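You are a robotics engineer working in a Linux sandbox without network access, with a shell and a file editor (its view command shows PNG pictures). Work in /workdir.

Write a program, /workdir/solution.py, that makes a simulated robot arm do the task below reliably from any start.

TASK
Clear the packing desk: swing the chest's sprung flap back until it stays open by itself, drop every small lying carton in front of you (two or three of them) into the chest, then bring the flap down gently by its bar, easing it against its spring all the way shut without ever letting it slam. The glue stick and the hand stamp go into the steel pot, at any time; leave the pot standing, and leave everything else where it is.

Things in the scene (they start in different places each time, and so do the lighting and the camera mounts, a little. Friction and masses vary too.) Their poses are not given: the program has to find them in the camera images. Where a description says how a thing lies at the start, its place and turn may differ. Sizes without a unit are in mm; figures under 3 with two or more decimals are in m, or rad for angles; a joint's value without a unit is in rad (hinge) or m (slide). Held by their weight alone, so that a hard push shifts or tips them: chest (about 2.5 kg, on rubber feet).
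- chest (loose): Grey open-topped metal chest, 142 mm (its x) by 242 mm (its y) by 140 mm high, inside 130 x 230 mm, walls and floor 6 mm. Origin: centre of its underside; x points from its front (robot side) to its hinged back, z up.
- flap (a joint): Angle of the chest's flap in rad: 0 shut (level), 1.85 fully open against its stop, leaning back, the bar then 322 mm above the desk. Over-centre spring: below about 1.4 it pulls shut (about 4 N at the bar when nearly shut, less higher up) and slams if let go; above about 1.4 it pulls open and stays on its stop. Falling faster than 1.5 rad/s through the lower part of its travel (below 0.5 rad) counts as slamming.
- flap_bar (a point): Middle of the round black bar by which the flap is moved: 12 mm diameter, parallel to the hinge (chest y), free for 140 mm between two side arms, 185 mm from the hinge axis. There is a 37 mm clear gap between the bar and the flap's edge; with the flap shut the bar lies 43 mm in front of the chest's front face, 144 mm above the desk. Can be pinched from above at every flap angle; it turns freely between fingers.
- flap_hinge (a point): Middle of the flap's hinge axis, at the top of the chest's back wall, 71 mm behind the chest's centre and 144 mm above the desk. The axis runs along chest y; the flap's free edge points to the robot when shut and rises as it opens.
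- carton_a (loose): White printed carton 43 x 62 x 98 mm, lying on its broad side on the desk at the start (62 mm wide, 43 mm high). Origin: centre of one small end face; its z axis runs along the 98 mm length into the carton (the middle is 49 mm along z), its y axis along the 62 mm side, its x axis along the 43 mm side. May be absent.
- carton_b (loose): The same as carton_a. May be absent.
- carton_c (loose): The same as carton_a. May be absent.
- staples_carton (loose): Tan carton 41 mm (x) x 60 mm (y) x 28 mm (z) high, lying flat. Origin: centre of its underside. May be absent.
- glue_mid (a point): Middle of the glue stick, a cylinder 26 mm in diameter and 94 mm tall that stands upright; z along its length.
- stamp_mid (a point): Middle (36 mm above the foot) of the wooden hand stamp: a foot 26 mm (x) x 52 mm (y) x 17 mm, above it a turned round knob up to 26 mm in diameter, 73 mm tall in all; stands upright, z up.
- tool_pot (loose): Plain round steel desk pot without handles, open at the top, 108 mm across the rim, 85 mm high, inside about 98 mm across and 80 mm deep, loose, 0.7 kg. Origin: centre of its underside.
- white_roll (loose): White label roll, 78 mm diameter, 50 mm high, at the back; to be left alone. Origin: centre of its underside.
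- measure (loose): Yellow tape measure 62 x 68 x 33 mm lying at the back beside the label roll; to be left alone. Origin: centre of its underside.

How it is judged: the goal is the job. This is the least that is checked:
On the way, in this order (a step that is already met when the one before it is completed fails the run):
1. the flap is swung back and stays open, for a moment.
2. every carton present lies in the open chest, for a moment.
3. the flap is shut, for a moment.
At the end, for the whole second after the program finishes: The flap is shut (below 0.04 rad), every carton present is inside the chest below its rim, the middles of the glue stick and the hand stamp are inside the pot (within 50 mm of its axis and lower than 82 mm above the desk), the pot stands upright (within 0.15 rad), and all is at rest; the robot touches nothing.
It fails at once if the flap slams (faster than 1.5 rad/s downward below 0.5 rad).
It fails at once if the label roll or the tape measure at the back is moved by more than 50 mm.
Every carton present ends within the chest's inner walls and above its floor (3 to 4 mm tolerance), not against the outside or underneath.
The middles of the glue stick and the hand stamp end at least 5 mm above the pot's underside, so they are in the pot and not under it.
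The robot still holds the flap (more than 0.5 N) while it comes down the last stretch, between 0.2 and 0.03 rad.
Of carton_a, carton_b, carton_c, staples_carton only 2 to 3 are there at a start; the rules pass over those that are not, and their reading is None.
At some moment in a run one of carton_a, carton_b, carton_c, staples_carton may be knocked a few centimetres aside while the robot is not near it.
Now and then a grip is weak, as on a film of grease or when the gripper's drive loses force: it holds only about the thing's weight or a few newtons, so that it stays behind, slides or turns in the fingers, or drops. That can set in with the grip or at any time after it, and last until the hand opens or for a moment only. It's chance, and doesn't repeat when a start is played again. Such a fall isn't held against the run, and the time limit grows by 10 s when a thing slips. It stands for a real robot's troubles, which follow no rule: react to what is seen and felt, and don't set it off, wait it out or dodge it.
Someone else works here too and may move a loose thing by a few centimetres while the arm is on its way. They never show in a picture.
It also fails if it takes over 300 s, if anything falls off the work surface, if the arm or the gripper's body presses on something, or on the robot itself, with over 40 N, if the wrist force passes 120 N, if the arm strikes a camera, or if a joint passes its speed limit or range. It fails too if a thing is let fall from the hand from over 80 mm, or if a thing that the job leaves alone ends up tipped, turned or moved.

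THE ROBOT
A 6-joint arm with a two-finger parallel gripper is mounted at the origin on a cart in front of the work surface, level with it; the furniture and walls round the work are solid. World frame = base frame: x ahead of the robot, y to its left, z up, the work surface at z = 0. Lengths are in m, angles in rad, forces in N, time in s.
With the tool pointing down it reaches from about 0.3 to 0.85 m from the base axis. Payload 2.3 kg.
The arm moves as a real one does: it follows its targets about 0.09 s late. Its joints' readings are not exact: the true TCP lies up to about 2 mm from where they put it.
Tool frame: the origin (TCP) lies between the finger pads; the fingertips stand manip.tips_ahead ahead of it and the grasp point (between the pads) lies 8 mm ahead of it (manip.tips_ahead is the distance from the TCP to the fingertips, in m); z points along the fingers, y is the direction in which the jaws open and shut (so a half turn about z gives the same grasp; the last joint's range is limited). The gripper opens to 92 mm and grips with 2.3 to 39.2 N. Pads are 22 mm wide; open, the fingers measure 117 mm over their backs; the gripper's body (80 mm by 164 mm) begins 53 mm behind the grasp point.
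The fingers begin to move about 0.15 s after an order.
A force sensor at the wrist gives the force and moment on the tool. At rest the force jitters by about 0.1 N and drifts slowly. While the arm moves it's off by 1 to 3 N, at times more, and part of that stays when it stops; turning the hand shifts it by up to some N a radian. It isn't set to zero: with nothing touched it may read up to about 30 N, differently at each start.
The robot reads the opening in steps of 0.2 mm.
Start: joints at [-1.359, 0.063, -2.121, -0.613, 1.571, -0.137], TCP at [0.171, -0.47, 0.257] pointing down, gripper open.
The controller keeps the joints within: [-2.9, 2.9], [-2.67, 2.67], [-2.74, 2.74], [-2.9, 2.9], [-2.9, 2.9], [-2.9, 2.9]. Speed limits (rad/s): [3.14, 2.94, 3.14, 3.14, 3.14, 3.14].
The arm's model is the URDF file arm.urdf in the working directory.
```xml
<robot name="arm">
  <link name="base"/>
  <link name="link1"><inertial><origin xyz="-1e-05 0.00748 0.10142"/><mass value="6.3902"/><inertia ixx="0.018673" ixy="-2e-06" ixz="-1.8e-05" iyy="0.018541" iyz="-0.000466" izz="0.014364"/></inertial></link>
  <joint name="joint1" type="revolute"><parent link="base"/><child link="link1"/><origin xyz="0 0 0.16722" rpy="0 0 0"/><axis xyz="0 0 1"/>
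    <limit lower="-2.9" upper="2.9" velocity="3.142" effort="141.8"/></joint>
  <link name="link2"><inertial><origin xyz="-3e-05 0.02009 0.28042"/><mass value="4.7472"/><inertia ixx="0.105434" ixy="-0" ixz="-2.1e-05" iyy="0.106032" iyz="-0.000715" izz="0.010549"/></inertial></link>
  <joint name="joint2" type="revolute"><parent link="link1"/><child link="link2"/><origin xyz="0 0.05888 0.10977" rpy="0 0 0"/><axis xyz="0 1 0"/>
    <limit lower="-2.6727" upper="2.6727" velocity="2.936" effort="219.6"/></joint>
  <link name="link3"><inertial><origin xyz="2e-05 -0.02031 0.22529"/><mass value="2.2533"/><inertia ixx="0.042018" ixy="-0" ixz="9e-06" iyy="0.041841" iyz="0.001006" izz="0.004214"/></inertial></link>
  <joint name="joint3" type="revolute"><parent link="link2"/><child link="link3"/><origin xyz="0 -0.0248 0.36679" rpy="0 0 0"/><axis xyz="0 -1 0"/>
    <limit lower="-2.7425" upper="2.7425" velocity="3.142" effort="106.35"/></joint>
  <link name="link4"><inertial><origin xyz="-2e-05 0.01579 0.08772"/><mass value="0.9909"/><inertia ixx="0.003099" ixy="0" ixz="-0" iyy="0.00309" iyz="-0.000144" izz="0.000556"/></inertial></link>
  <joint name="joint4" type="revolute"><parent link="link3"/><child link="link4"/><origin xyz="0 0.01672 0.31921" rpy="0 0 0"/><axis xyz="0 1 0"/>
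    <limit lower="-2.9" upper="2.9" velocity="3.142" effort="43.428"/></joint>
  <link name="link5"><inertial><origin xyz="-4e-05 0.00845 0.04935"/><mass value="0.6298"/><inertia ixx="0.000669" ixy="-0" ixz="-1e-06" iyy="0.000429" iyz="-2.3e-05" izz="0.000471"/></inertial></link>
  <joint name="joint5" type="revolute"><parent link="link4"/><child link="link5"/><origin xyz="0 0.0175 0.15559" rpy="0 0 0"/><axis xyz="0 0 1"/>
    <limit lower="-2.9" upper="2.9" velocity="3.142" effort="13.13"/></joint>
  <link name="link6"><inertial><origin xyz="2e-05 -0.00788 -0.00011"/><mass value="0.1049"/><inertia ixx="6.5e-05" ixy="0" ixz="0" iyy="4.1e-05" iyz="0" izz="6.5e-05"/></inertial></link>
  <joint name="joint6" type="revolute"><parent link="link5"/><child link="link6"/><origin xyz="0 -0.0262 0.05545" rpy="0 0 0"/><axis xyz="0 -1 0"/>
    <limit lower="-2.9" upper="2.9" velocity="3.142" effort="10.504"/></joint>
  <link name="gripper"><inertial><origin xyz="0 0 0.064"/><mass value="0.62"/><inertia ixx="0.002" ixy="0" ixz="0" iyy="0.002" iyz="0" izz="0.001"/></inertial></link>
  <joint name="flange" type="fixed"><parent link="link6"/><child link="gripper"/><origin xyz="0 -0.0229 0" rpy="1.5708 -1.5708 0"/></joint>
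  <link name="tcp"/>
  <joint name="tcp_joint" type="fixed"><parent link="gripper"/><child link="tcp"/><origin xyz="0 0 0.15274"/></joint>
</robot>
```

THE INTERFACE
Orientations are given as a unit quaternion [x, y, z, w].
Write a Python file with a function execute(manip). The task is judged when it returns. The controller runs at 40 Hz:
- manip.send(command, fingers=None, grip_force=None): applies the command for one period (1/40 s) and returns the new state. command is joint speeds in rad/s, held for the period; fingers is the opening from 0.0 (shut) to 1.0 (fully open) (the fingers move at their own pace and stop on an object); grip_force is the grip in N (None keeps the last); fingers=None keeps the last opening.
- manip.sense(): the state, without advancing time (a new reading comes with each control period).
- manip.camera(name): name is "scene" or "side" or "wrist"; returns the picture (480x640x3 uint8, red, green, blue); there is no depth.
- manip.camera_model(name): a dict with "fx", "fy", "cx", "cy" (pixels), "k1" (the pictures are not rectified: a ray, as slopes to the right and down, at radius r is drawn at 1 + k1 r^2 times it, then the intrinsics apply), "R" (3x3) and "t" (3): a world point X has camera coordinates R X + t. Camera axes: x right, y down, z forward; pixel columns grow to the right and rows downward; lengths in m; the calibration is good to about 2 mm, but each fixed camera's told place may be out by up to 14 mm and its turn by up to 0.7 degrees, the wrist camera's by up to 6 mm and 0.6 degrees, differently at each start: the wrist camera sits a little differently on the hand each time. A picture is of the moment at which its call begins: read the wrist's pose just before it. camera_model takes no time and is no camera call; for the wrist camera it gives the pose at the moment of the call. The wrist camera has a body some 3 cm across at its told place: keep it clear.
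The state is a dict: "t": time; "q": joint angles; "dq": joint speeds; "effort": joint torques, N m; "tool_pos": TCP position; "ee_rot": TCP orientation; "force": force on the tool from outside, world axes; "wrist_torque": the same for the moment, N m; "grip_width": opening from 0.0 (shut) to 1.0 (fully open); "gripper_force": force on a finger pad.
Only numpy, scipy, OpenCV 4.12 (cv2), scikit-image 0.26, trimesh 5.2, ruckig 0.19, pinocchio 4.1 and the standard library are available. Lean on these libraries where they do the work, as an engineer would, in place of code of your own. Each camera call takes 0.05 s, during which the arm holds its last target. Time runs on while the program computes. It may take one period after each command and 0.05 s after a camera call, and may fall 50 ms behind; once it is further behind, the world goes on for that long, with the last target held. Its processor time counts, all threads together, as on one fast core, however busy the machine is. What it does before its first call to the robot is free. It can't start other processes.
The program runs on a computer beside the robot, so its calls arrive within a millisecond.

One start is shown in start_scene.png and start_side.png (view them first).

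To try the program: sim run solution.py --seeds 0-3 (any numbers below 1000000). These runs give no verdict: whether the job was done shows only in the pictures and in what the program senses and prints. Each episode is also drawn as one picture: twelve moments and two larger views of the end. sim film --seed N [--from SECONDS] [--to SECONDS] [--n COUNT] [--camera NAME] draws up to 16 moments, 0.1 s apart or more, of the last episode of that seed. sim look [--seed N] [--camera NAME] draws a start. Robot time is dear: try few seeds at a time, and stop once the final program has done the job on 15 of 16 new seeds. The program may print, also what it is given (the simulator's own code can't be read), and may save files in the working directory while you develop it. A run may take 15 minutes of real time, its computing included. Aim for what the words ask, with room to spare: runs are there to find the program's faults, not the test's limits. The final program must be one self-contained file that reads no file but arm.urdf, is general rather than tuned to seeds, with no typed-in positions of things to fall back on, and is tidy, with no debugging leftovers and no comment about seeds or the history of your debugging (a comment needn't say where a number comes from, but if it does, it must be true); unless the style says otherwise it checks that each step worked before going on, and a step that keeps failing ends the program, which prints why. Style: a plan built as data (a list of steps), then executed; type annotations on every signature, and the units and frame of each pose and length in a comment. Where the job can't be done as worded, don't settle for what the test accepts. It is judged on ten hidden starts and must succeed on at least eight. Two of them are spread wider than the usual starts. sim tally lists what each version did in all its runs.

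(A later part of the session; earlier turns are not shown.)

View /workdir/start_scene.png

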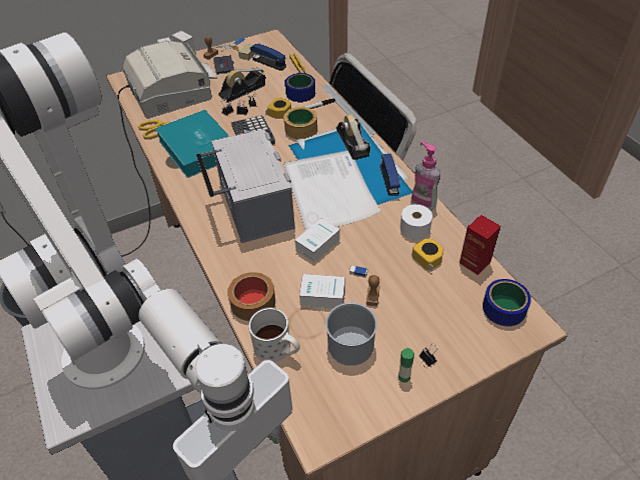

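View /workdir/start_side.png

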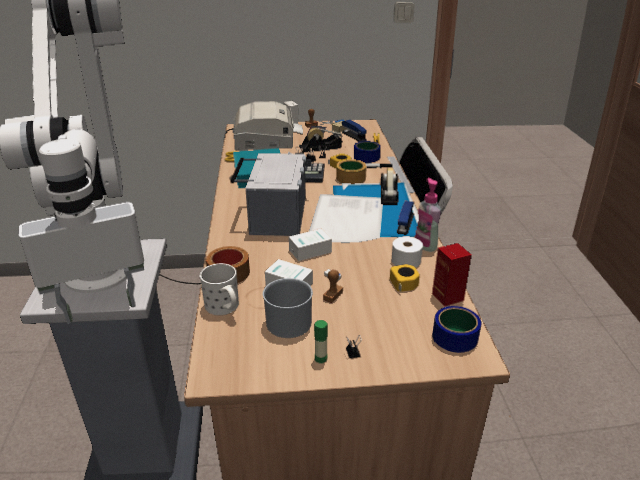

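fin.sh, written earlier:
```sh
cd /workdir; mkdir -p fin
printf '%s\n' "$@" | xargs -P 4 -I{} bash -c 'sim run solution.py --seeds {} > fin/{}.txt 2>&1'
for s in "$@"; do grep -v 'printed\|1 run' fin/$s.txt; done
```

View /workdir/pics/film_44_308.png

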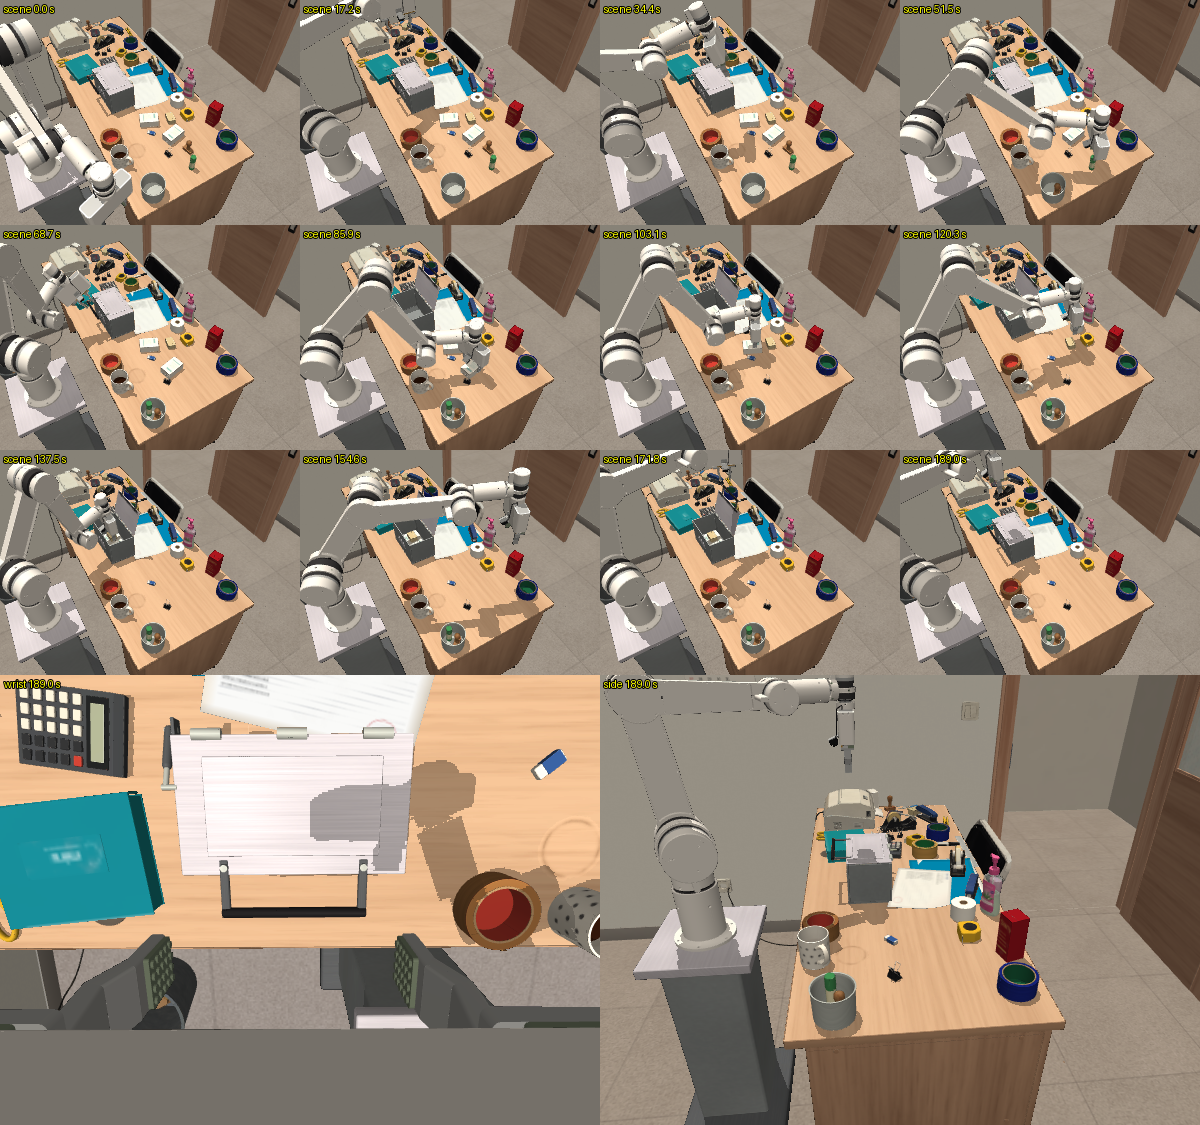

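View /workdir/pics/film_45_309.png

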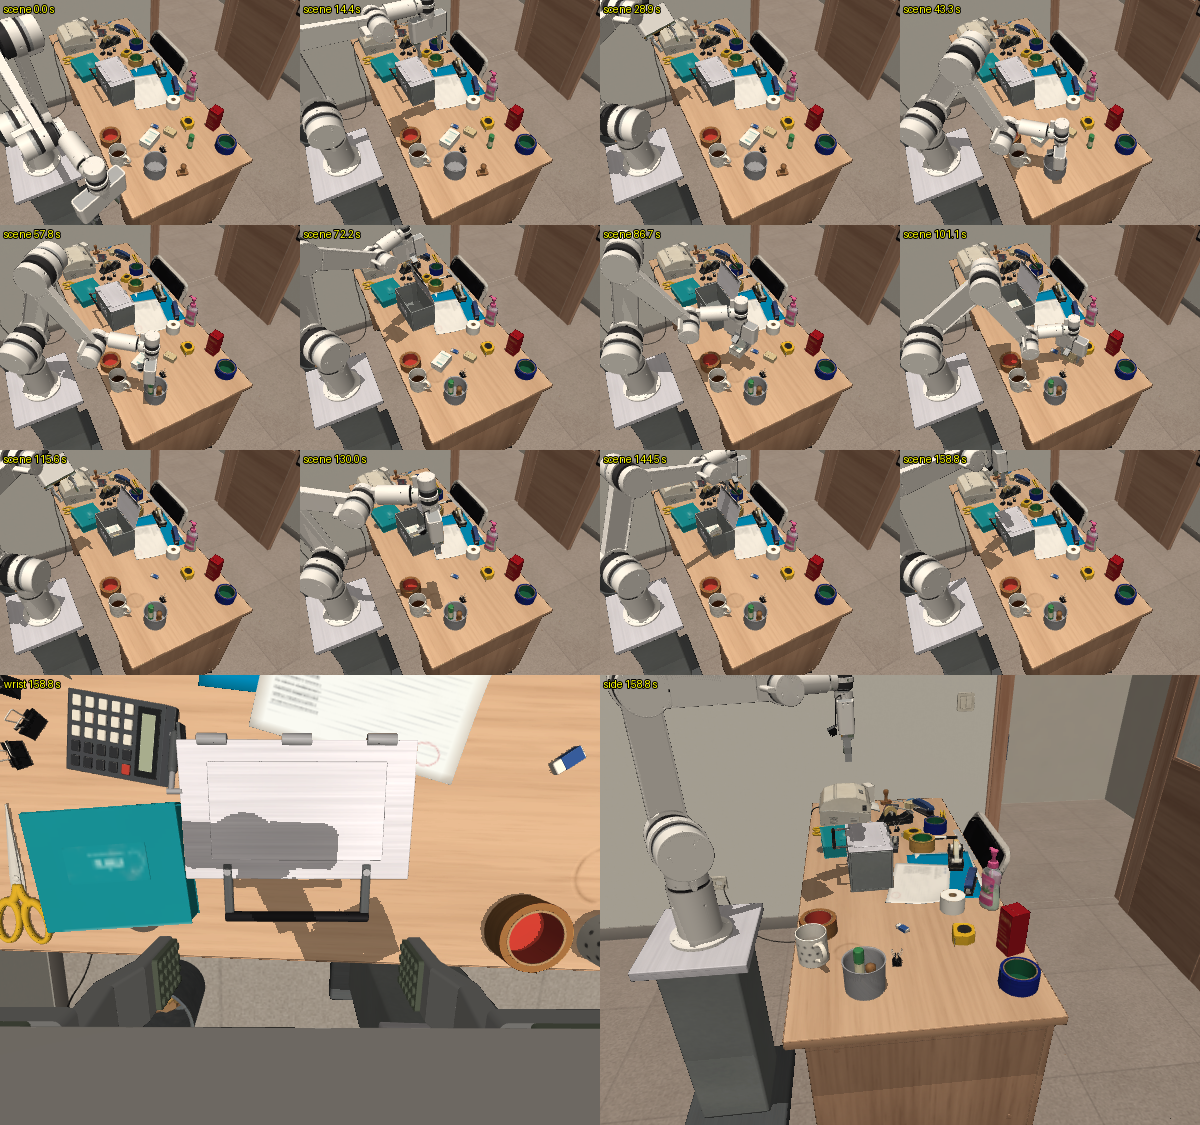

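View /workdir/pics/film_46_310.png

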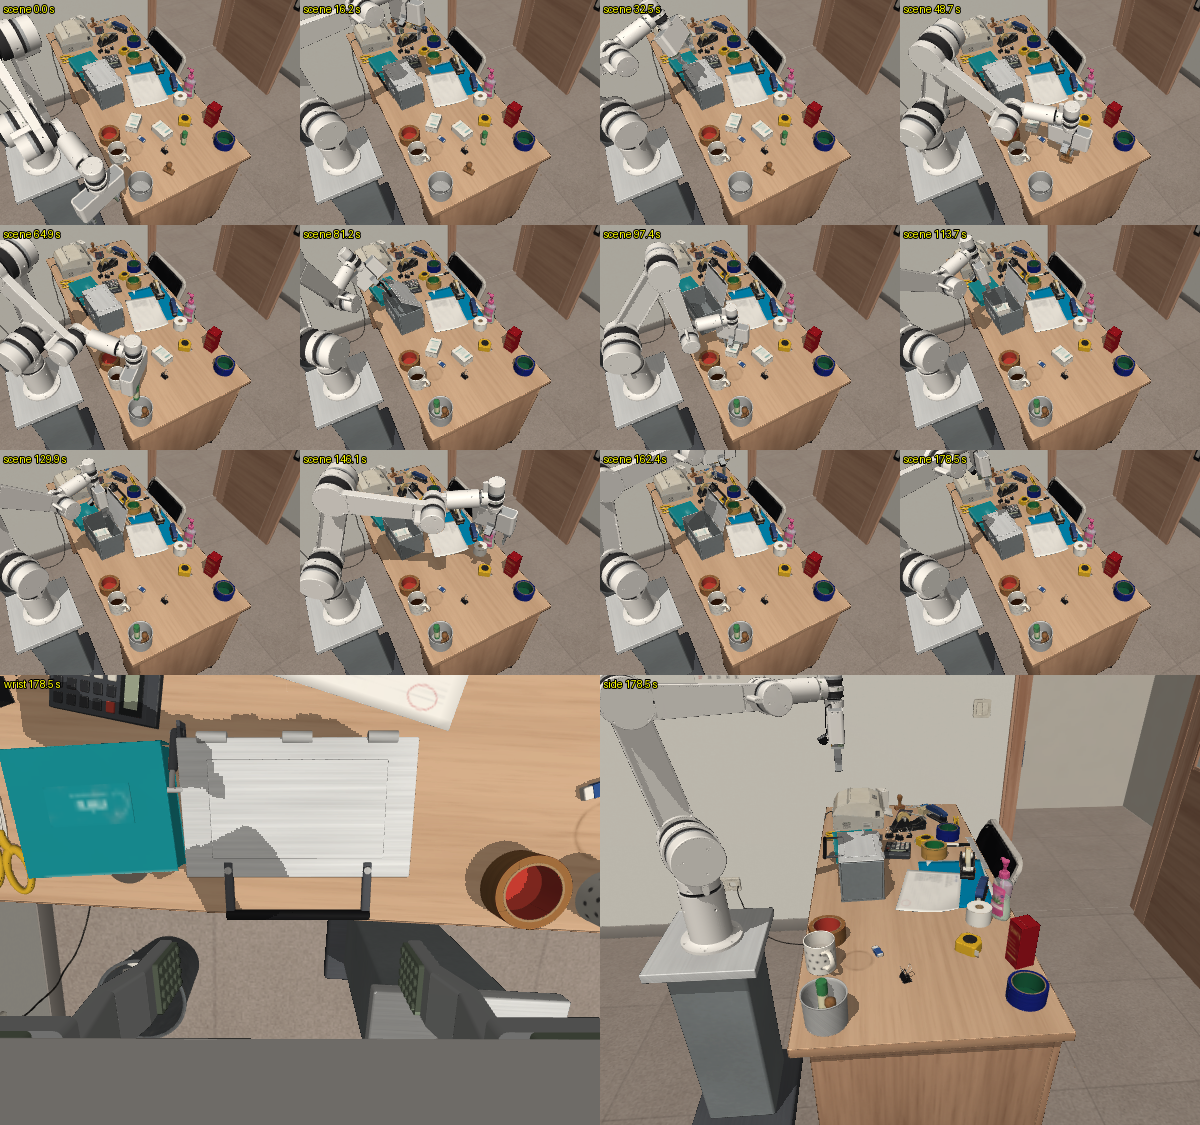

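```bash
cd /workdir; sim film --seed 308 --from 50 --to 95 --n 16 --camera scene; bash dev/fin.sh 311 312 313 314 315 | grep -v ': done$'
```

```text
picture: /workdir/pics/part_3_308.png
seed 311: ran (169.34 s, 18.47 s of it while the program computed)
  peaks (forces smoothed over 0.04 s; joint_speed as a share of its limit): {'wrist_N': 15.84, 'joint_speed': 0.71}; upsets: ['carton_a knocked at 37.4 s']
    105.8 s  put a carton into the chest, try 1: the carton slipped in the fingers
    The desk is clear and the flap is shut.
seed 311 drawn, picture: /workdir/pics/film_49_311.png
seed 312: ran (186.57 s, 23.45 s of it while the program computed)
  peaks (forces smoothed over 0.04 s; joint_speed as a share of its limit): {'wrist_N': 11.62, 'joint_speed': 0.7}; upsets: ['carton_a knocked at 22.1 s', 'carton_a was moved 31 mm at 41.7 s']
    The desk is clear and the flap is shut.
seed 312 drawn, picture: /workdir/pics/film_51_312.png
seed 313: ran (206.13 s, 24.96 s of it while the program computed)
  peaks (forces smoothed over 0.04 s; joint_speed as a share of its limit): {'wrist_N': 12.36, 'joint_speed': 0.72}; upsets: ['carton_a was moved 16 mm at 38.5 s', 'staples_carton knocked at 56.4 s']
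     45.0 s  put the stamp into the pot, try 1: the stamp slipped in the fingers
    The desk is clear and the flap is shut.
seed 313 drawn, picture: /workdir/pics/film_48_313.png
seed 314: ran (170.8 s, 22.48 s of it while the program computed)
  peaks (forces smoothed over 0.04 s; joint_speed as a share of its limit): {'wrist_N': 12.04, 'joint_speed': 0.7}; upsets: ['staples_carton knocked at 38.8 s', 'chest was moved 18 mm at 70.4 s']
    The desk is clear and the flap is shut.
seed 314 drawn, picture: /workdir/pics/film_50_314.png
seed 315: ran (185.8 s, 18.65 s of it while the program computed)
  peaks (forces smoothed over 0.04 s; joint_speed as a share of its limit): {'wrist_N': 12.85, 'joint_speed': 0.71}; upsets: ['carton_c knocked at 62.0 s']
    105.3 s  put a carton into the chest, try 1: the carton slipped in the fingers
    The desk is clear and the flap is shut.
seed 315 drawn, picture: /workdir/pics/film_52_315.png
```

View /workdir/pics/part_3_308.png

View /workdir/pics/film_49_311.png

View /workdir/pics/film_51_312.png

View /workdir/pics/film_48_313.png

View /workdir/pics/film_50_314.png

View /workdir/pics/film_52_315.png

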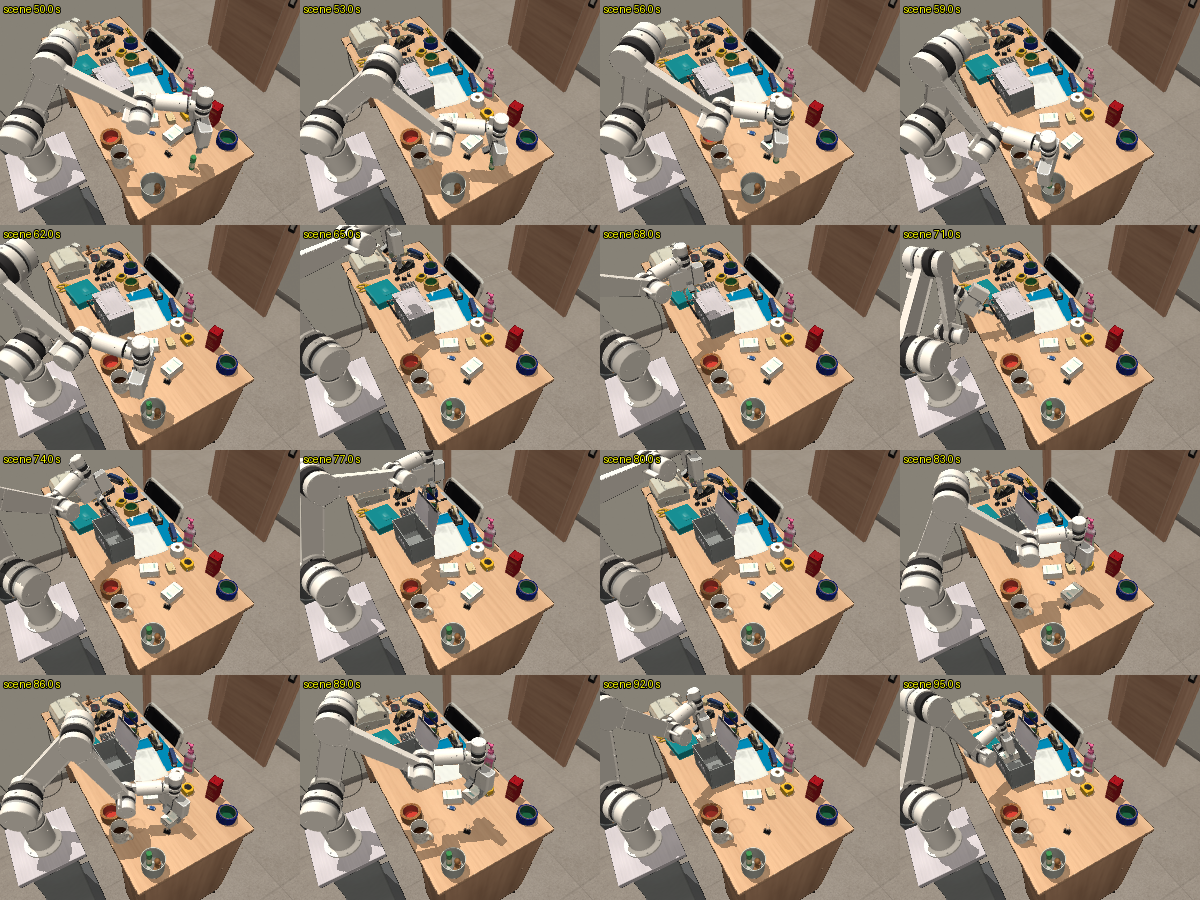

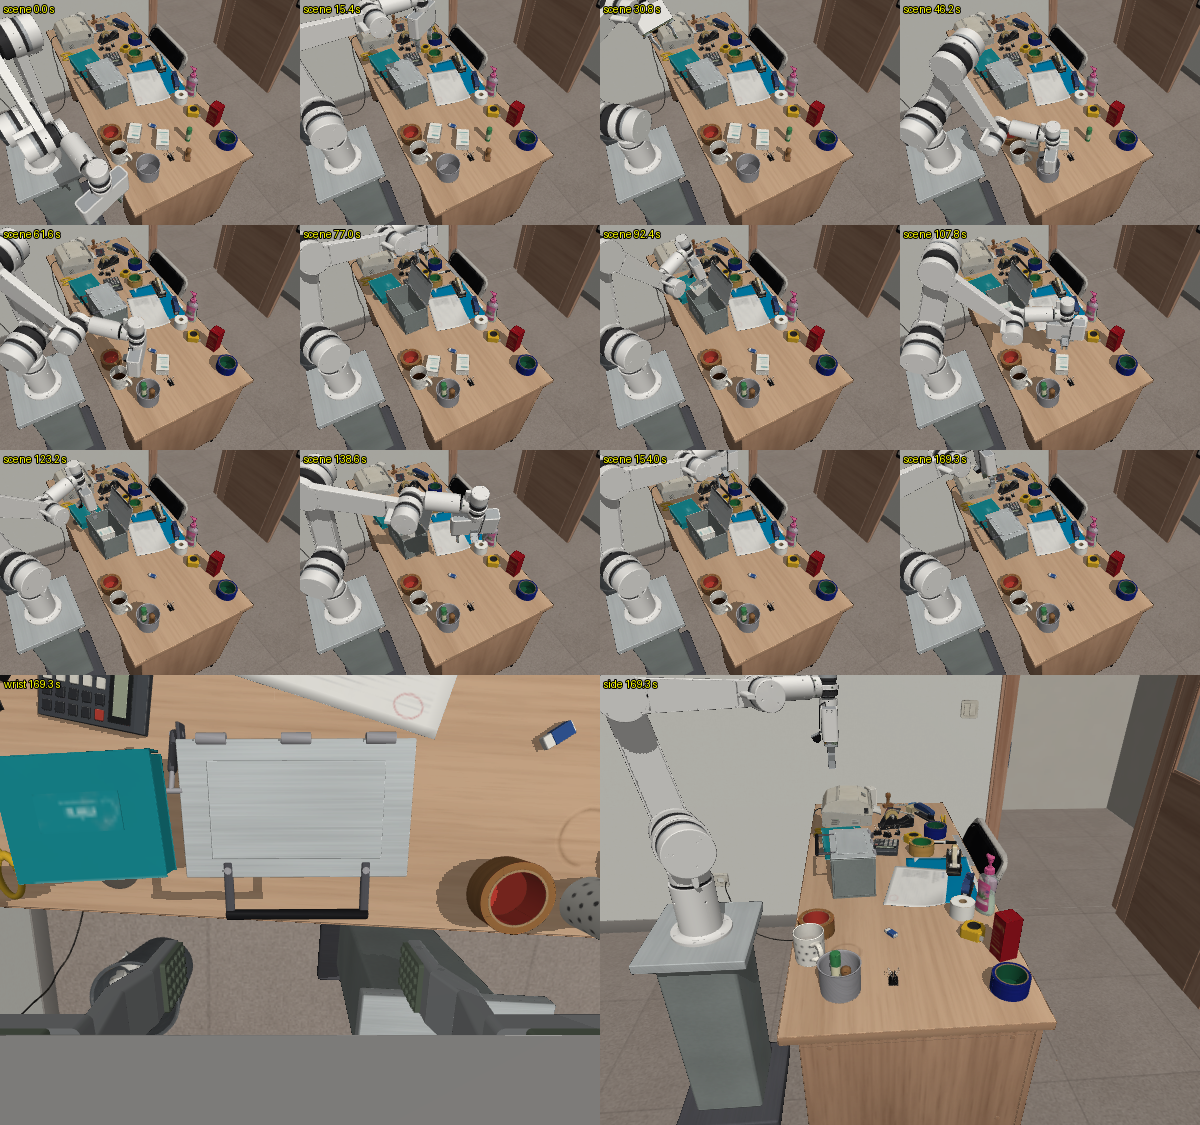

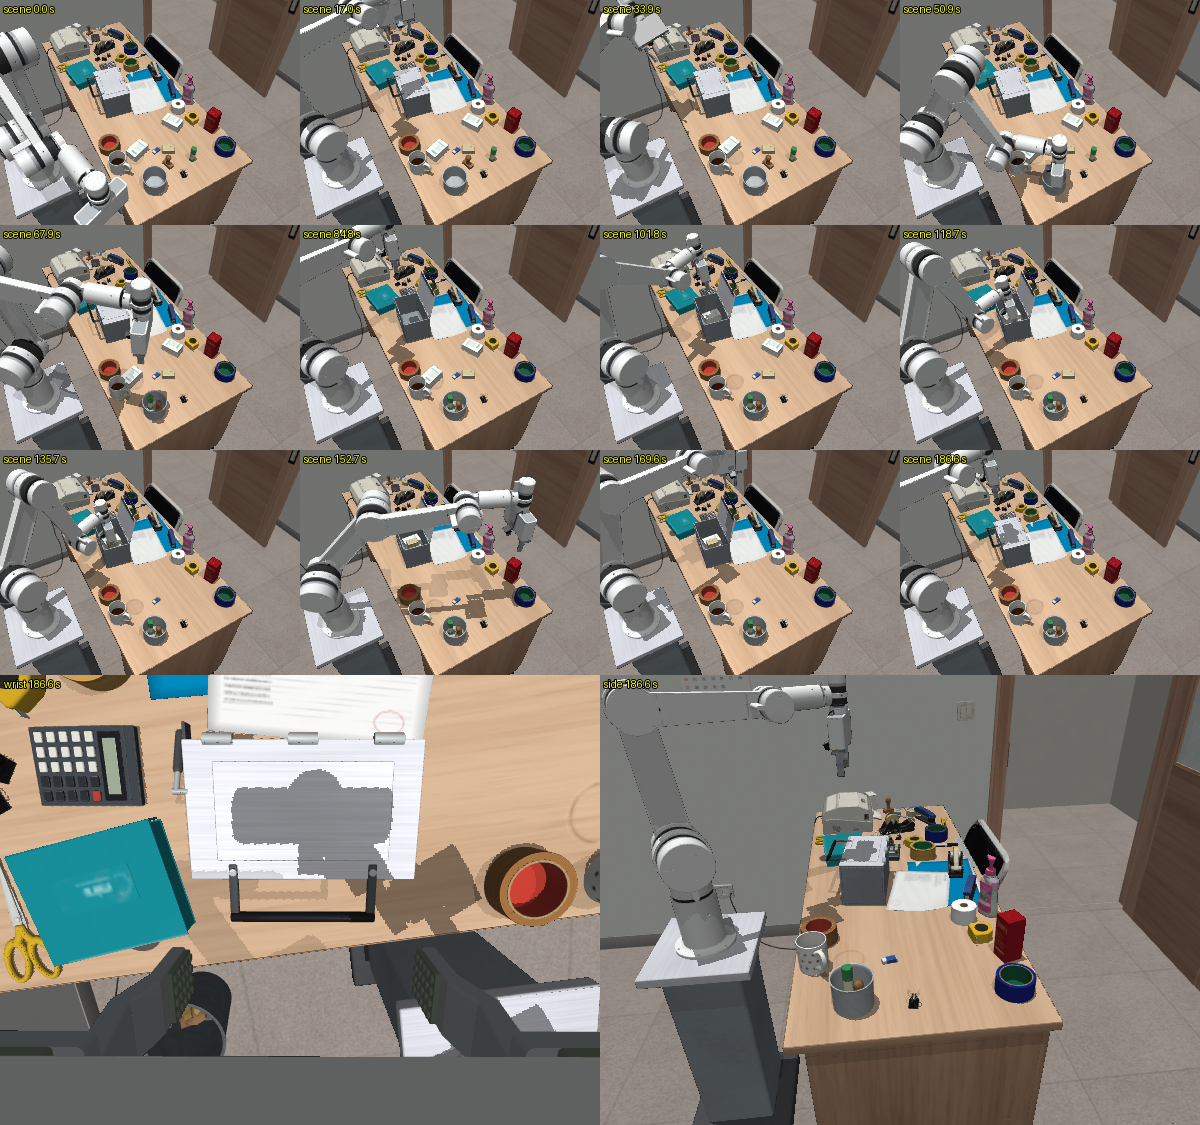

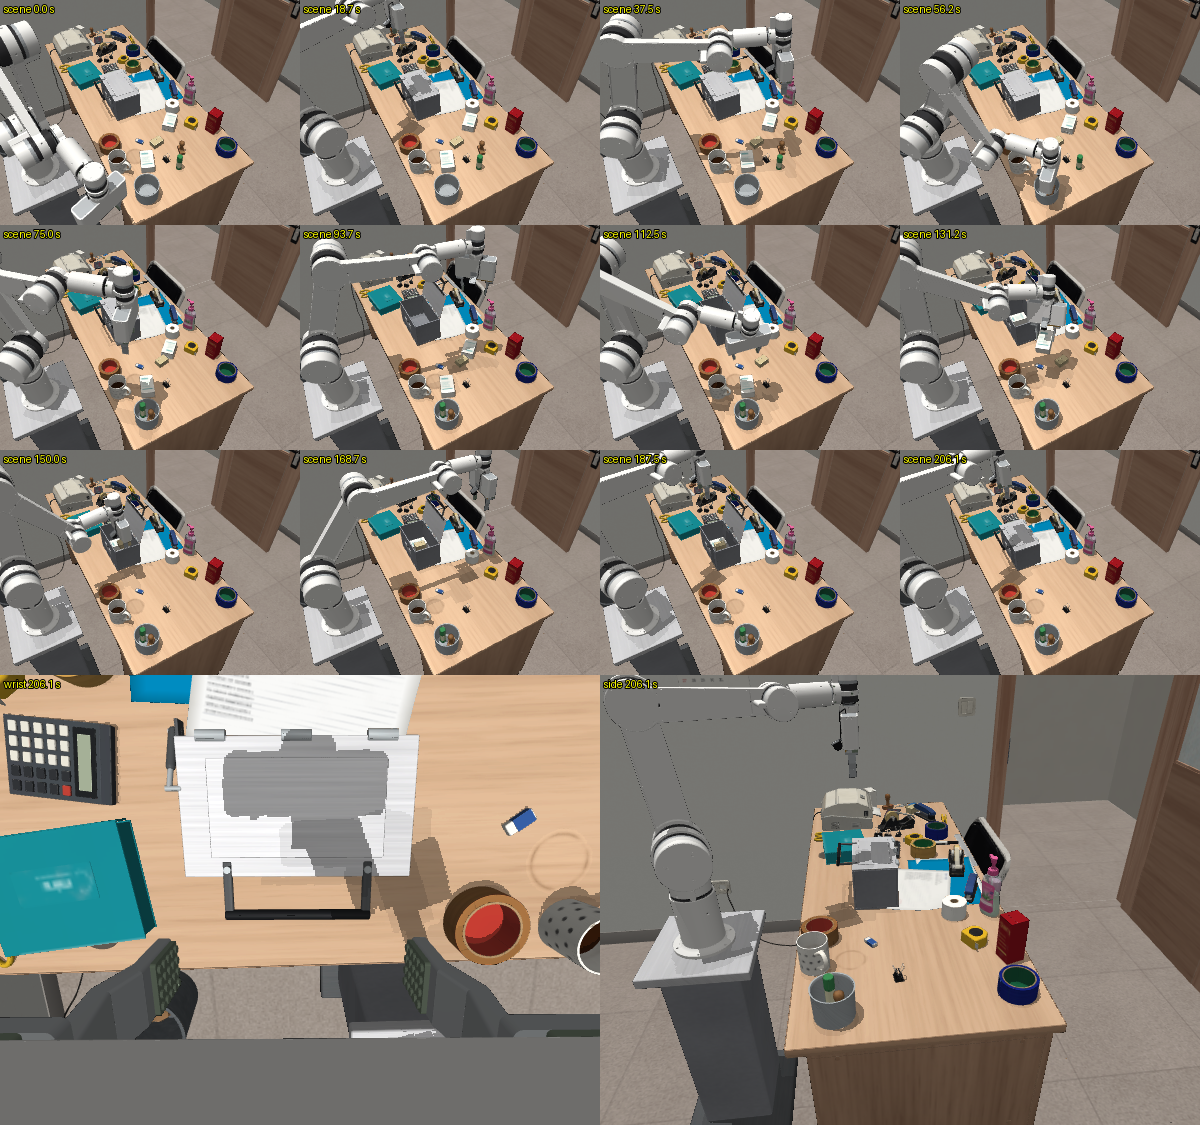

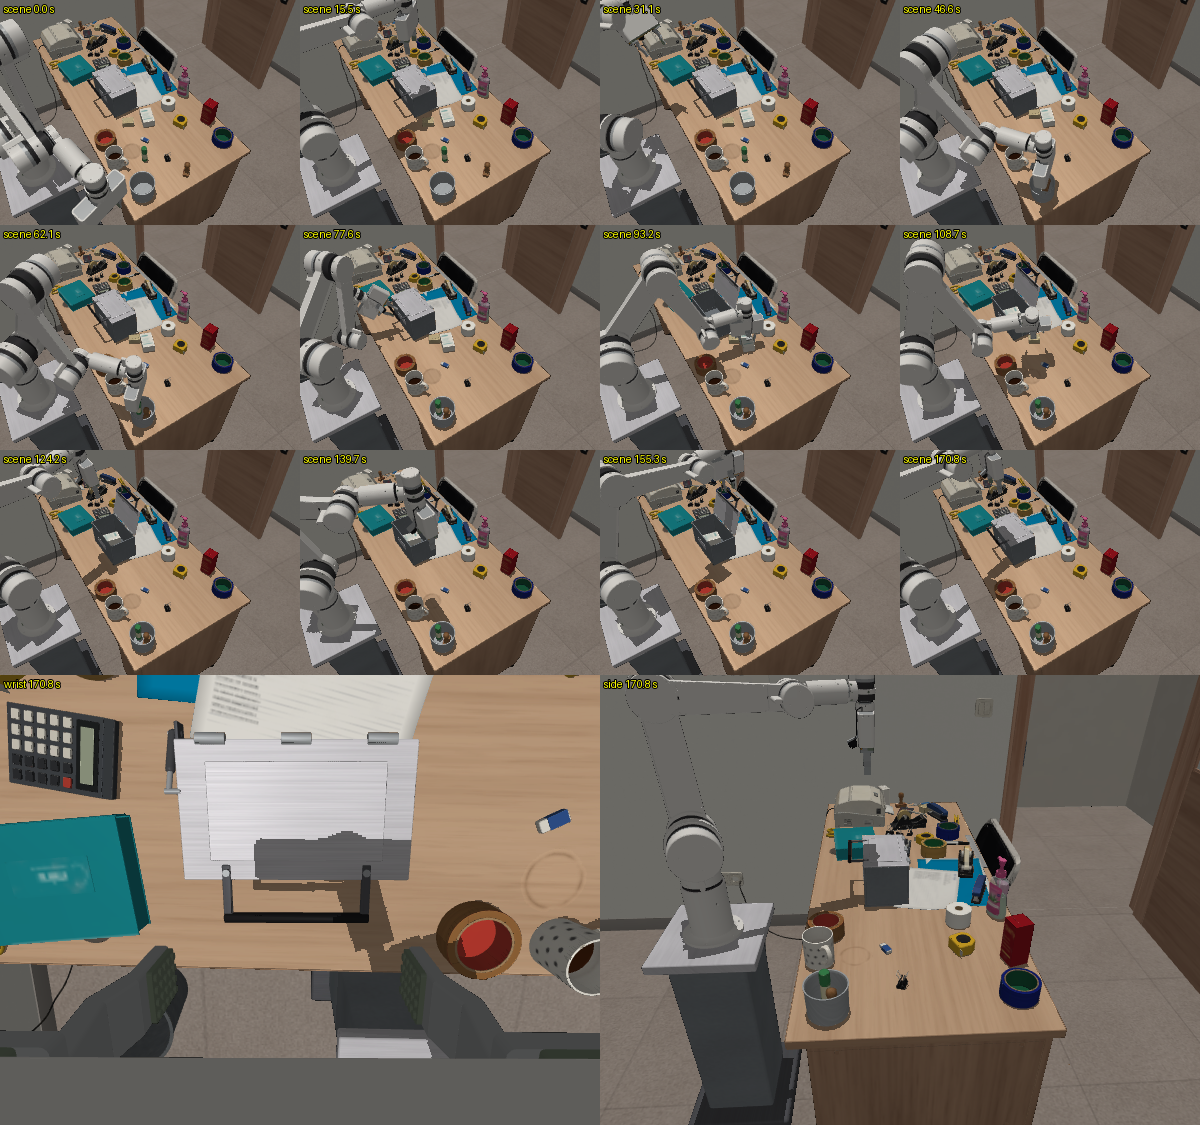

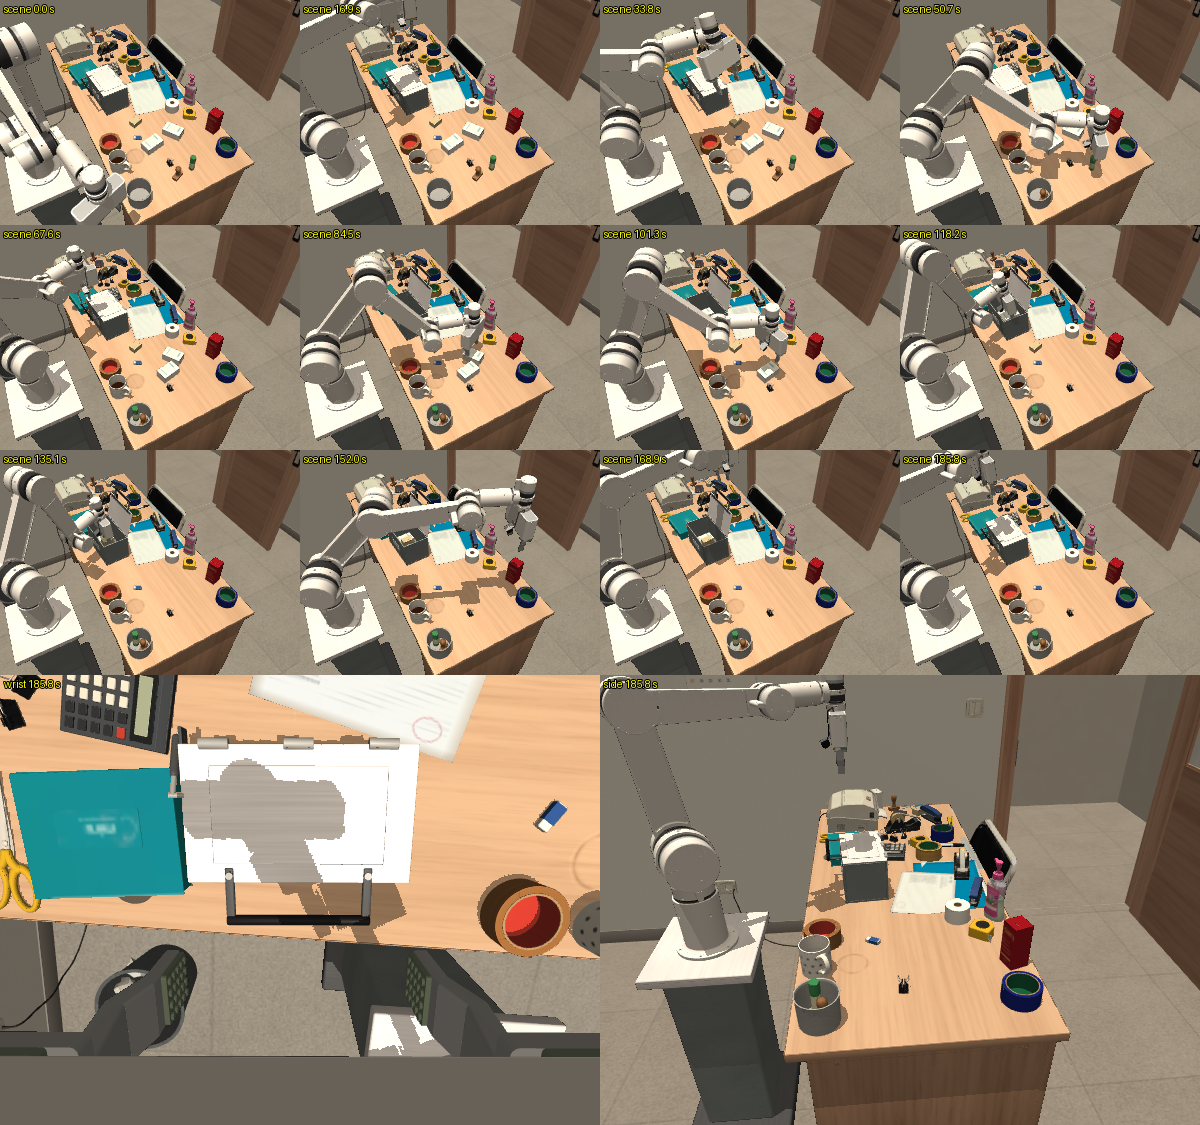

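```bash
cd /workdir; sim tally | tail -25 | cut -c1-260; echo; grep -n -i 'seed\|note(\|debug\|pickle\|open(' solution.py; wc -l solution.py; awk 'length>120' solution.py | wc -l; ls -l --time-style=full-iso solution.py fin/300.txt; echo slips $(cat fin/*.txt | grep -c slipped) runs $(grep -l slipped fin/*.txt | wc -l); echo other $(cat fin/*.txt | grep 'try ' | grep -vc slipped); echo knocks $(cat fin/*.txt | grep -o 'knocked' | wc -l) moves $(cat fin/*.txt | grep -o 'was moved' | wc -l) chest $(cat fin/*.txt | grep -o 'chest was moved' | wc -l)
```

```text
versions 1-4: 9 runs
version 5, dev/full.py: 1 runs, on seeds 8; peak wrist force 9 N, highest fall 41 mm, largest shift of a thing to be left alone 0 mm
version 6, dev/full.py: 2 runs, on seeds 9,16; peak wrist force 25 N, highest fall 116 mm, largest shift of a thing to be left alone 0 mm
version 7, dev/full.py: 2 runs, on seeds 9,16; peak wrist force 34 N, highest fall 51 mm, largest shift of a thing to be left alone 0 mm
version 8, dev/full.py: 1 runs, on seeds 12; peak wrist force 6 N, highest fall 0 mm, largest shift of a thing to be left alone 0 mm
version 9, dev/full.py: 2 runs, on seeds 1,18; peak wrist force 2 N, highest fall 101 mm, largest shift of a thing to be left alone 0 mm
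version 10, dev/full.py: 1 runs, on seeds 4; peak wrist force 13 N, highest fall 154 mm, largest shift of a thing to be left alone 0 mm
version 11, dev/full.py: 2 runs, on seeds 2,18; peak wrist force 13 N, highest fall 102 mm, largest shift of a thing to be left alone 0 mm
version 12, dev/full.py: 6 runs, on seeds 100-105; peak wrist force 18 N, highest fall 72 mm, largest shift of a thing to be left alone 0 mm
version 13, dev/full.py: 6 runs, on seeds 205,215,233-234,237-238; peak wrist force 19 N, highest fall 47 mm, largest shift of a thing to be left alone 1 mm
version 14, dev/full.py: 3 runs, on seeds 205,233-234; peak wrist force 20 N, highest fall 62 mm, largest shift of a thing to be left alone 1 mm
version 15, solution.py as it stands: 16 runs, on seeds 300-315; peak wrist force 16 N, highest fall 74 mm, largest shift of a thing to be left alone 15 mm
version 16, dev/full.py: 1 runs, on seeds 304; peak wrist force 12 N, highest fall 46 mm, largest shift of a thing to be left alone 0 mm

109:            points, faces = trimesh.sample.sample_surface(mesh, 60 // len(coloured), seed=0)
1562 solution.py
0
-rw-r--r-- 1 agent agent   848 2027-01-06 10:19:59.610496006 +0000 fin/300.txt
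-rw-r--r-- 1 agent agent 78846 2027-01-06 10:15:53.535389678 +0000 solution.py
slips 12 runs 8
other 0
knocks 9 moves 9 chest 2
```

```bash
cd /workdir; cat dev/sv.py | head -30; sim tally --help 2>&1 | head; for s in 302 309 314; do grep 'chest: done' fin/$s.txt; done
```

```text
exec(open('dev/t2.py').read().split("if __name__")[0])
S0=pickle.load(open(f'data/v8.pkl','rb'))[0]
def draw(v,things):
    im=np.uint8(v.image[...,::-1]*(.6+.4*v.clear[...,None]))
    for t in things:
        s=t.shape; eye=(v.eye-t.at)@t.rotation
        a,b=(n@eye>(s.edge_at*n).sum(1) for n in s.edge_normals)
        for p in v.project(t.to_world(s.edge_at[np.where(s.edge_sharp,a|b,a^b)])):
            if abs(p).max()<2000: cv2.circle(im,(int(round(p[0])),int(round(p[1]))),1,(0,0,255),-1)
    return im
def hmap(job):
    H=np.zeros(GRID.shape[:2]); c=job.obstacles(); ij=np.round((c[:,:2]-GRID[0,0])/CELL).astype(int).clip(0,np.array(H.shape)-1); np.maximum.at(H,tuple(ij.T),c[:,2])
    return cv2.applyColorMap(cv2.dilate(np.uint8(H.clip(0,.2)/.2*255),np.ones((2,2),'u1')),cv2.COLORMAP_TURBO)[::-1,::-1]
def newjob():
    job=Job(Arm(Fake(S0))); job.arm.home=S0[0]['st']['q']; return job
if __name__=='__main__':
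    D=pickle.load(open(f'data/r{sys.argv[1]}.pkl','rb')); job=newjob(); shots=D['surveys'][0]; interpret(job,shots)
    if len(sys.argv)>2: shots=D['surveys'][int(sys.argv[2])]; job.chest.kind=sys.argv[3]+' chest'; interpret(job,shots)
    print(job.mount,job.light)
    V=[develop(job,s) for s in shots]
    for t in job.loose: print(t.kind,np.array([match(t.shape,[v],t.at[None],t.rotation[None],.002)[0,0] for v in V]).round(2))
    ims=[draw(v,[job.chest,job.pot]+job.loose) for v in V]+[cv2.resize(hmap(job),(640,480))]
    cv2.imwrite('o.png',np.vstack([np.hstack(ims[i:i+3]) for i in (0,3,6,9)]))
usage: sim tally [-h] [program]

positional arguments:
  program

options:
  -h, --help  show this help message and exit
     96.8 s  put a carton into the chest: done
    114.6 s  put a staples into the chest: done
     96.3 s  put a carton into the chest: done
    112.8 s  put a staples into the chest: done
    105.8 s  put a carton into the chest: done
    122.8 s  put a staples into the chest: done
```

```bash
cd /workdir; cat > dev/t8.py <<'EOF'
exec(open('dev/sv.py').read().split("if __name__")[0])
import collections
def sim(kind,contents,pitch,depth,slide,across):
    job=newjob(); arm=job.arm
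    job.chest=Thing('open chest',np.array([.52,.26,0.]),np.eye(3)); job.pot=Thing('pot',np.array([.4,-.3,0.]),np.eye(3))
    job.stowed=[Thing('carton',job.chest.to_world([x,y,.0275]),turn('z',a)) for x,y,a in contents]
    size=CARTON_SIZE[kind]; t=Thing(kind,np.array([.6,0,size[2]/2]),np.eye(3) if across==1 else turn('z',np.pi/2))
    h=max(size[2]-depth,arm.tips+.005+.006*abs(pitch)); g=hand_pose((.6+slide,0,h),0,pitch=pitch); ax=hand_axes(g)
    job.held=Thing(kind,(t.at-g[:3])@ax*[1,0,1],ax.T@t.rotation); arm.state=dict(arm.state,grip_width=size[across]/FULL_OPENING)
    try: pose,sup=plan_release(job)
    except Setback: return None
    w=job.in_hand(pose); return round(1000*(w.at[2]-sup-size[2]/2)),round(sup*1000)
for kind,cs in (('carton',[[],[(0,.048,0)],[(0,.048,0),(0,-.048,0)]]),('staples',[[(0,.048,0)],[(0,.04,.2)],[(0,.048,0),(0,-.048,0)]])):
  for c in cs:
    for across in ((1,) if kind=='carton' else (1,0)):
      print(kind,len(c),'across',across,[ (p,sim(kind,c,p,d,s,across)) for p in (0,-.25,.25,-.5,.5) for d,s in ((.012,0),(.006,.012))])
EOF
OMP_NUM_THREADS=1 python3 dev/t8.py 2>&1 | tail -20
```

```text
Traceback (most recent call last):
  File "/workdir/dev/t8.py", line 1, in <module>
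    exec(open('dev/sv.py').read().split("if __name__")[0])
    ~~~~^^^^^^^^^^^^^^^^^^^^^^^^^^^^^^^^^^^^^^^^^^^^^^^^^^
  File "<string>", line 1
    exec(open('dev/t2.py').read().split("
                                        ^
SyntaxError: unterminated string literal (detected at line 1)
```

```bash
cd /workdir; sed -i '1s/.*/exec(open("dev\/sv.py").read().rsplit("if __name__",1)[0])/' dev/t8.py; OMP_NUM_THREADS=1 python3 dev/t8.py 2>&1 | tail -20
```

```text
carton 0 across 1 [(0, (61, 6)), (0, (61, 6)), (-0.25, (62, 6)), (-0.25, (50, 6)), (0.25, (60, 6)), (0.25, (62, 6)), (-0.5, (62, 6)), (-0.5, (50, 6)), (0.5, (34, 6)), (0.5, (64, 6))]
carton 1 across 1 [(0, (61, 6)), (0, (61, 6)), (-0.25, (62, 6)), (-0.25, (50, 6)), (0.25, (60, 6)), (0.25, (62, 6)), (-0.5, (62, 6)), (-0.5, (50, 6)), (0.5, (34, 6)), (0.5, (64, 6))]
carton 2 across 1 [(0, (19, 49)), (0, (16, 49)), (-0.25, (20, 49)), (-0.25, (20, 49)), (0.25, (18, 49)), (0.25, (20, 49)), (-0.5, (29, 49)), (-0.5, (29, 49)), (0.5, (22, 49)), (0.5, (22, 49))]
staples 1 across 1 [(0, (44, 6)), (0, (38, 6)), (-0.25, (44, 6)), (-0.25, (35, 6)), (0.25, (45, 6)), (0.25, (41, 6)), (-0.5, (43, 6)), (-0.5, (34, 6)), (0.5, (51, 6)), (0.5, (53, 6))]
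staples 1 across 0 [(0, (46, 6)), (0, (37, 6)), (-0.25, (44, 6)), (-0.25, (35, 6)), (0.25, (47, 6)), (0.25, (41, 6)), (-0.5, (41, 6)), (-0.5, (32, 6)), (0.5, (52, 6)), (0.5, (55, 6))]
staples 1 across 1 [(0, (8, 49)), (0, (8, 49)), (-0.25, (14, 49)), (-0.25, (65, 6)), (0.25, (9, 49)), (0.25, (5, 49)), (-0.5, (19, 49)), (-0.5, (64, 6)), (0.5, (12, 49)), (0.5, (11, 49))]
staples 1 across 0 [(0, (7, 49)), (0, (7, 49)), (-0.25, (11, 49)), (-0.25, (65, 6)), (0.25, (8, 49)), (0.25, (5, 49)), (-0.5, (14, 49)), (-0.5, (65, 6)), (0.5, (10, 49)), (0.5, (10, 49))]
staples 2 across 1 [(0, (8, 49)), (0, (8, 49)), (-0.25, (14, 49)), (-0.25, (14, 49)), (0.25, (9, 49)), (0.25, (5, 49)), (-0.5, (19, 49)), (-0.5, (22, 49)), (0.5, (12, 49)), (0.5, (11, 49))]
staples 2 across 0 [(0, (7, 49)), (0, (7, 49)), (-0.25, (11, 49)), (-0.25, (11, 49)), (0.25, (8, 49)), (0.25, (5, 49)), (-0.5, (14, 49)), (-0.5, (20, 49)), (0.5, (10, 49)), (0.5, (10, 49))]
```

```bash
cd /workdir; cat > dev/falls.py <<'EOF'
import pickle,sys,numpy as np
from scipy.spatial.transform import Rotation as Ro
for n in sys.argv[1:]:
    L=pickle.load(open(f'data/r{n}.pkl','rb'))['log']; w=np.array([s['grip_width'] for s in L])*92; g=np.array([s['gripper_force'] for s in L])
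    on=g>1; out=[]; i=0
    ed=np.flatnonzero(np.diff(on.astype(int)))
    for a,b in zip(ed[::2],ed[1::2]):
        if b-a<80: continue
        A,B=L[a+6],L[b]; wd=w[a+10]
        if wd<18 or np.linalg.norm(A['tool_pos']-B['tool_pos'])<.03: continue
        RA,RB=(Ro.from_quat(s['ee_rot']).as_matrix() for s in (A,B))
        h={True:.0215,False:.014}[wd>61] if wd>35 else (.047 if A['tool_pos'][2]>.078 else .036)
        gp=A['tool_pos']+.008*RA[:,2]; mid=B['tool_pos']+RB@RA.T@(np.r_[gp[:2],h]-A['tool_pos'])
        tilt=np.arccos((RB@RA.T)[2,2].clip(-1,1))
        out.append(f"w{wd:.0f} z{A['tool_pos'][2]*1e3:.0f}->{B['tool_pos'][2]*1e3:.0f} fall {(mid[2]-h-.006)*1e3:.0f} tilt {tilt:.2f}")
    print(n,' | '.join(out))
EOF
python3 dev/falls.py 100 101 102 103 104 105 215 237 238 205 233 234 304
```

```text
100 w25 z70->79 fall 3 tilt 0.00 | w26 z90->109 fall 13 tilt 0.00 | w62 z40->106 fall 61 tilt 0.10 | w62 z40->106 fall 60 tilt 0.10
101 w25 z70->79 fall 4 tilt 0.00 | w26 z90->109 fall 13 tilt 0.00 | w62 z40->107 fall 62 tilt 0.35 | w40 z25->84 fall 53 tilt 0.10
102 w25 z70->79 fall 4 tilt 0.00 | w26 z91->109 fall 13 tilt 0.00 | w62 z40->106 fall 60 tilt 0.10 | w62 z40->106 fall 60 tilt 0.10 | w60 z26->86 fall 54 tilt 0.35
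103 w25 z70->79 fall 4 tilt 0.00 | w26 z91->109 fall 13 tilt 0.00 | w62 z39->107 fall 62 tilt 0.35 | w40 z25->89 fall 58 tilt 0.10
104 w25 z70->79 fall 4 tilt 0.00 | w26 z91->109 fall 13 tilt 0.00 | w62 z39->107 fall 62 tilt 0.35 | w62 z40->112 fall 67 tilt 0.25
105 w25 z70->79 fall 4 tilt 0.00 | w26 z90->109 fall 13 tilt 0.00 | w62 z39->107 fall 62 tilt 0.35 | w62 z40->105 fall 59 tilt 0.10
215 w25 z70->79 fall 4 tilt 0.00 | w26 z91->109 fall 13 tilt 0.00 | w62 z40->106 fall 60 tilt 0.10 | w62 z46->106 fall 54 tilt 0.10 | w62 z40->107 fall 61 tilt 0.10
237 w25 z70->79 fall 4 tilt 0.00 | w26 z90->109 fall 13 tilt 0.00 | w62 z40->106 fall 60 tilt 0.10 | w62 z40->106 fall 60 tilt 0.10 | w40 z25->84 fall 53 tilt 0.10
238 w25 z70->79 fall 4 tilt 0.00 | w26 z90->109 fall 13 tilt 0.00 | w62 z40->106 fall 60 tilt 0.10 | w62 z40->106 fall 60 tilt 0.10 | w62 z40->107 fall 61 tilt 0.10
205 w25 z70->79 fall 4 tilt 0.00 | w26 z26->112 fall 71 tilt 1.10 | w62 z40->113 fall 67 tilt 0.10 | w62 z39->107 fall 62 tilt 0.35 | w40 z25->84 fall 54 tilt 0.10
233 w25 z70->79 fall 4 tilt 0.00 | w26 z90->109 fall 13 tilt 0.00 | w62 z40->106 fall 60 tilt 0.10 | w40 z25->85 fall 54 tilt 0.10
234 w25 z70->79 fall 4 tilt 0.00 | w26 z91->109 fall 12 tilt 0.00 | w62 z40->106 fall 60 tilt 0.10 | w62 z40->106 fall 60 tilt 0.10
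304 w25 z70->79 fall 4 tilt 0.00 | w26 z90->109 fall 13 tilt 0.00 | w62 z40->106 fall 60 tilt 0.10 | w62 z40->106 fall 60 tilt 0.10 | w60 z26->86 fall 54 tilt 0.35
```

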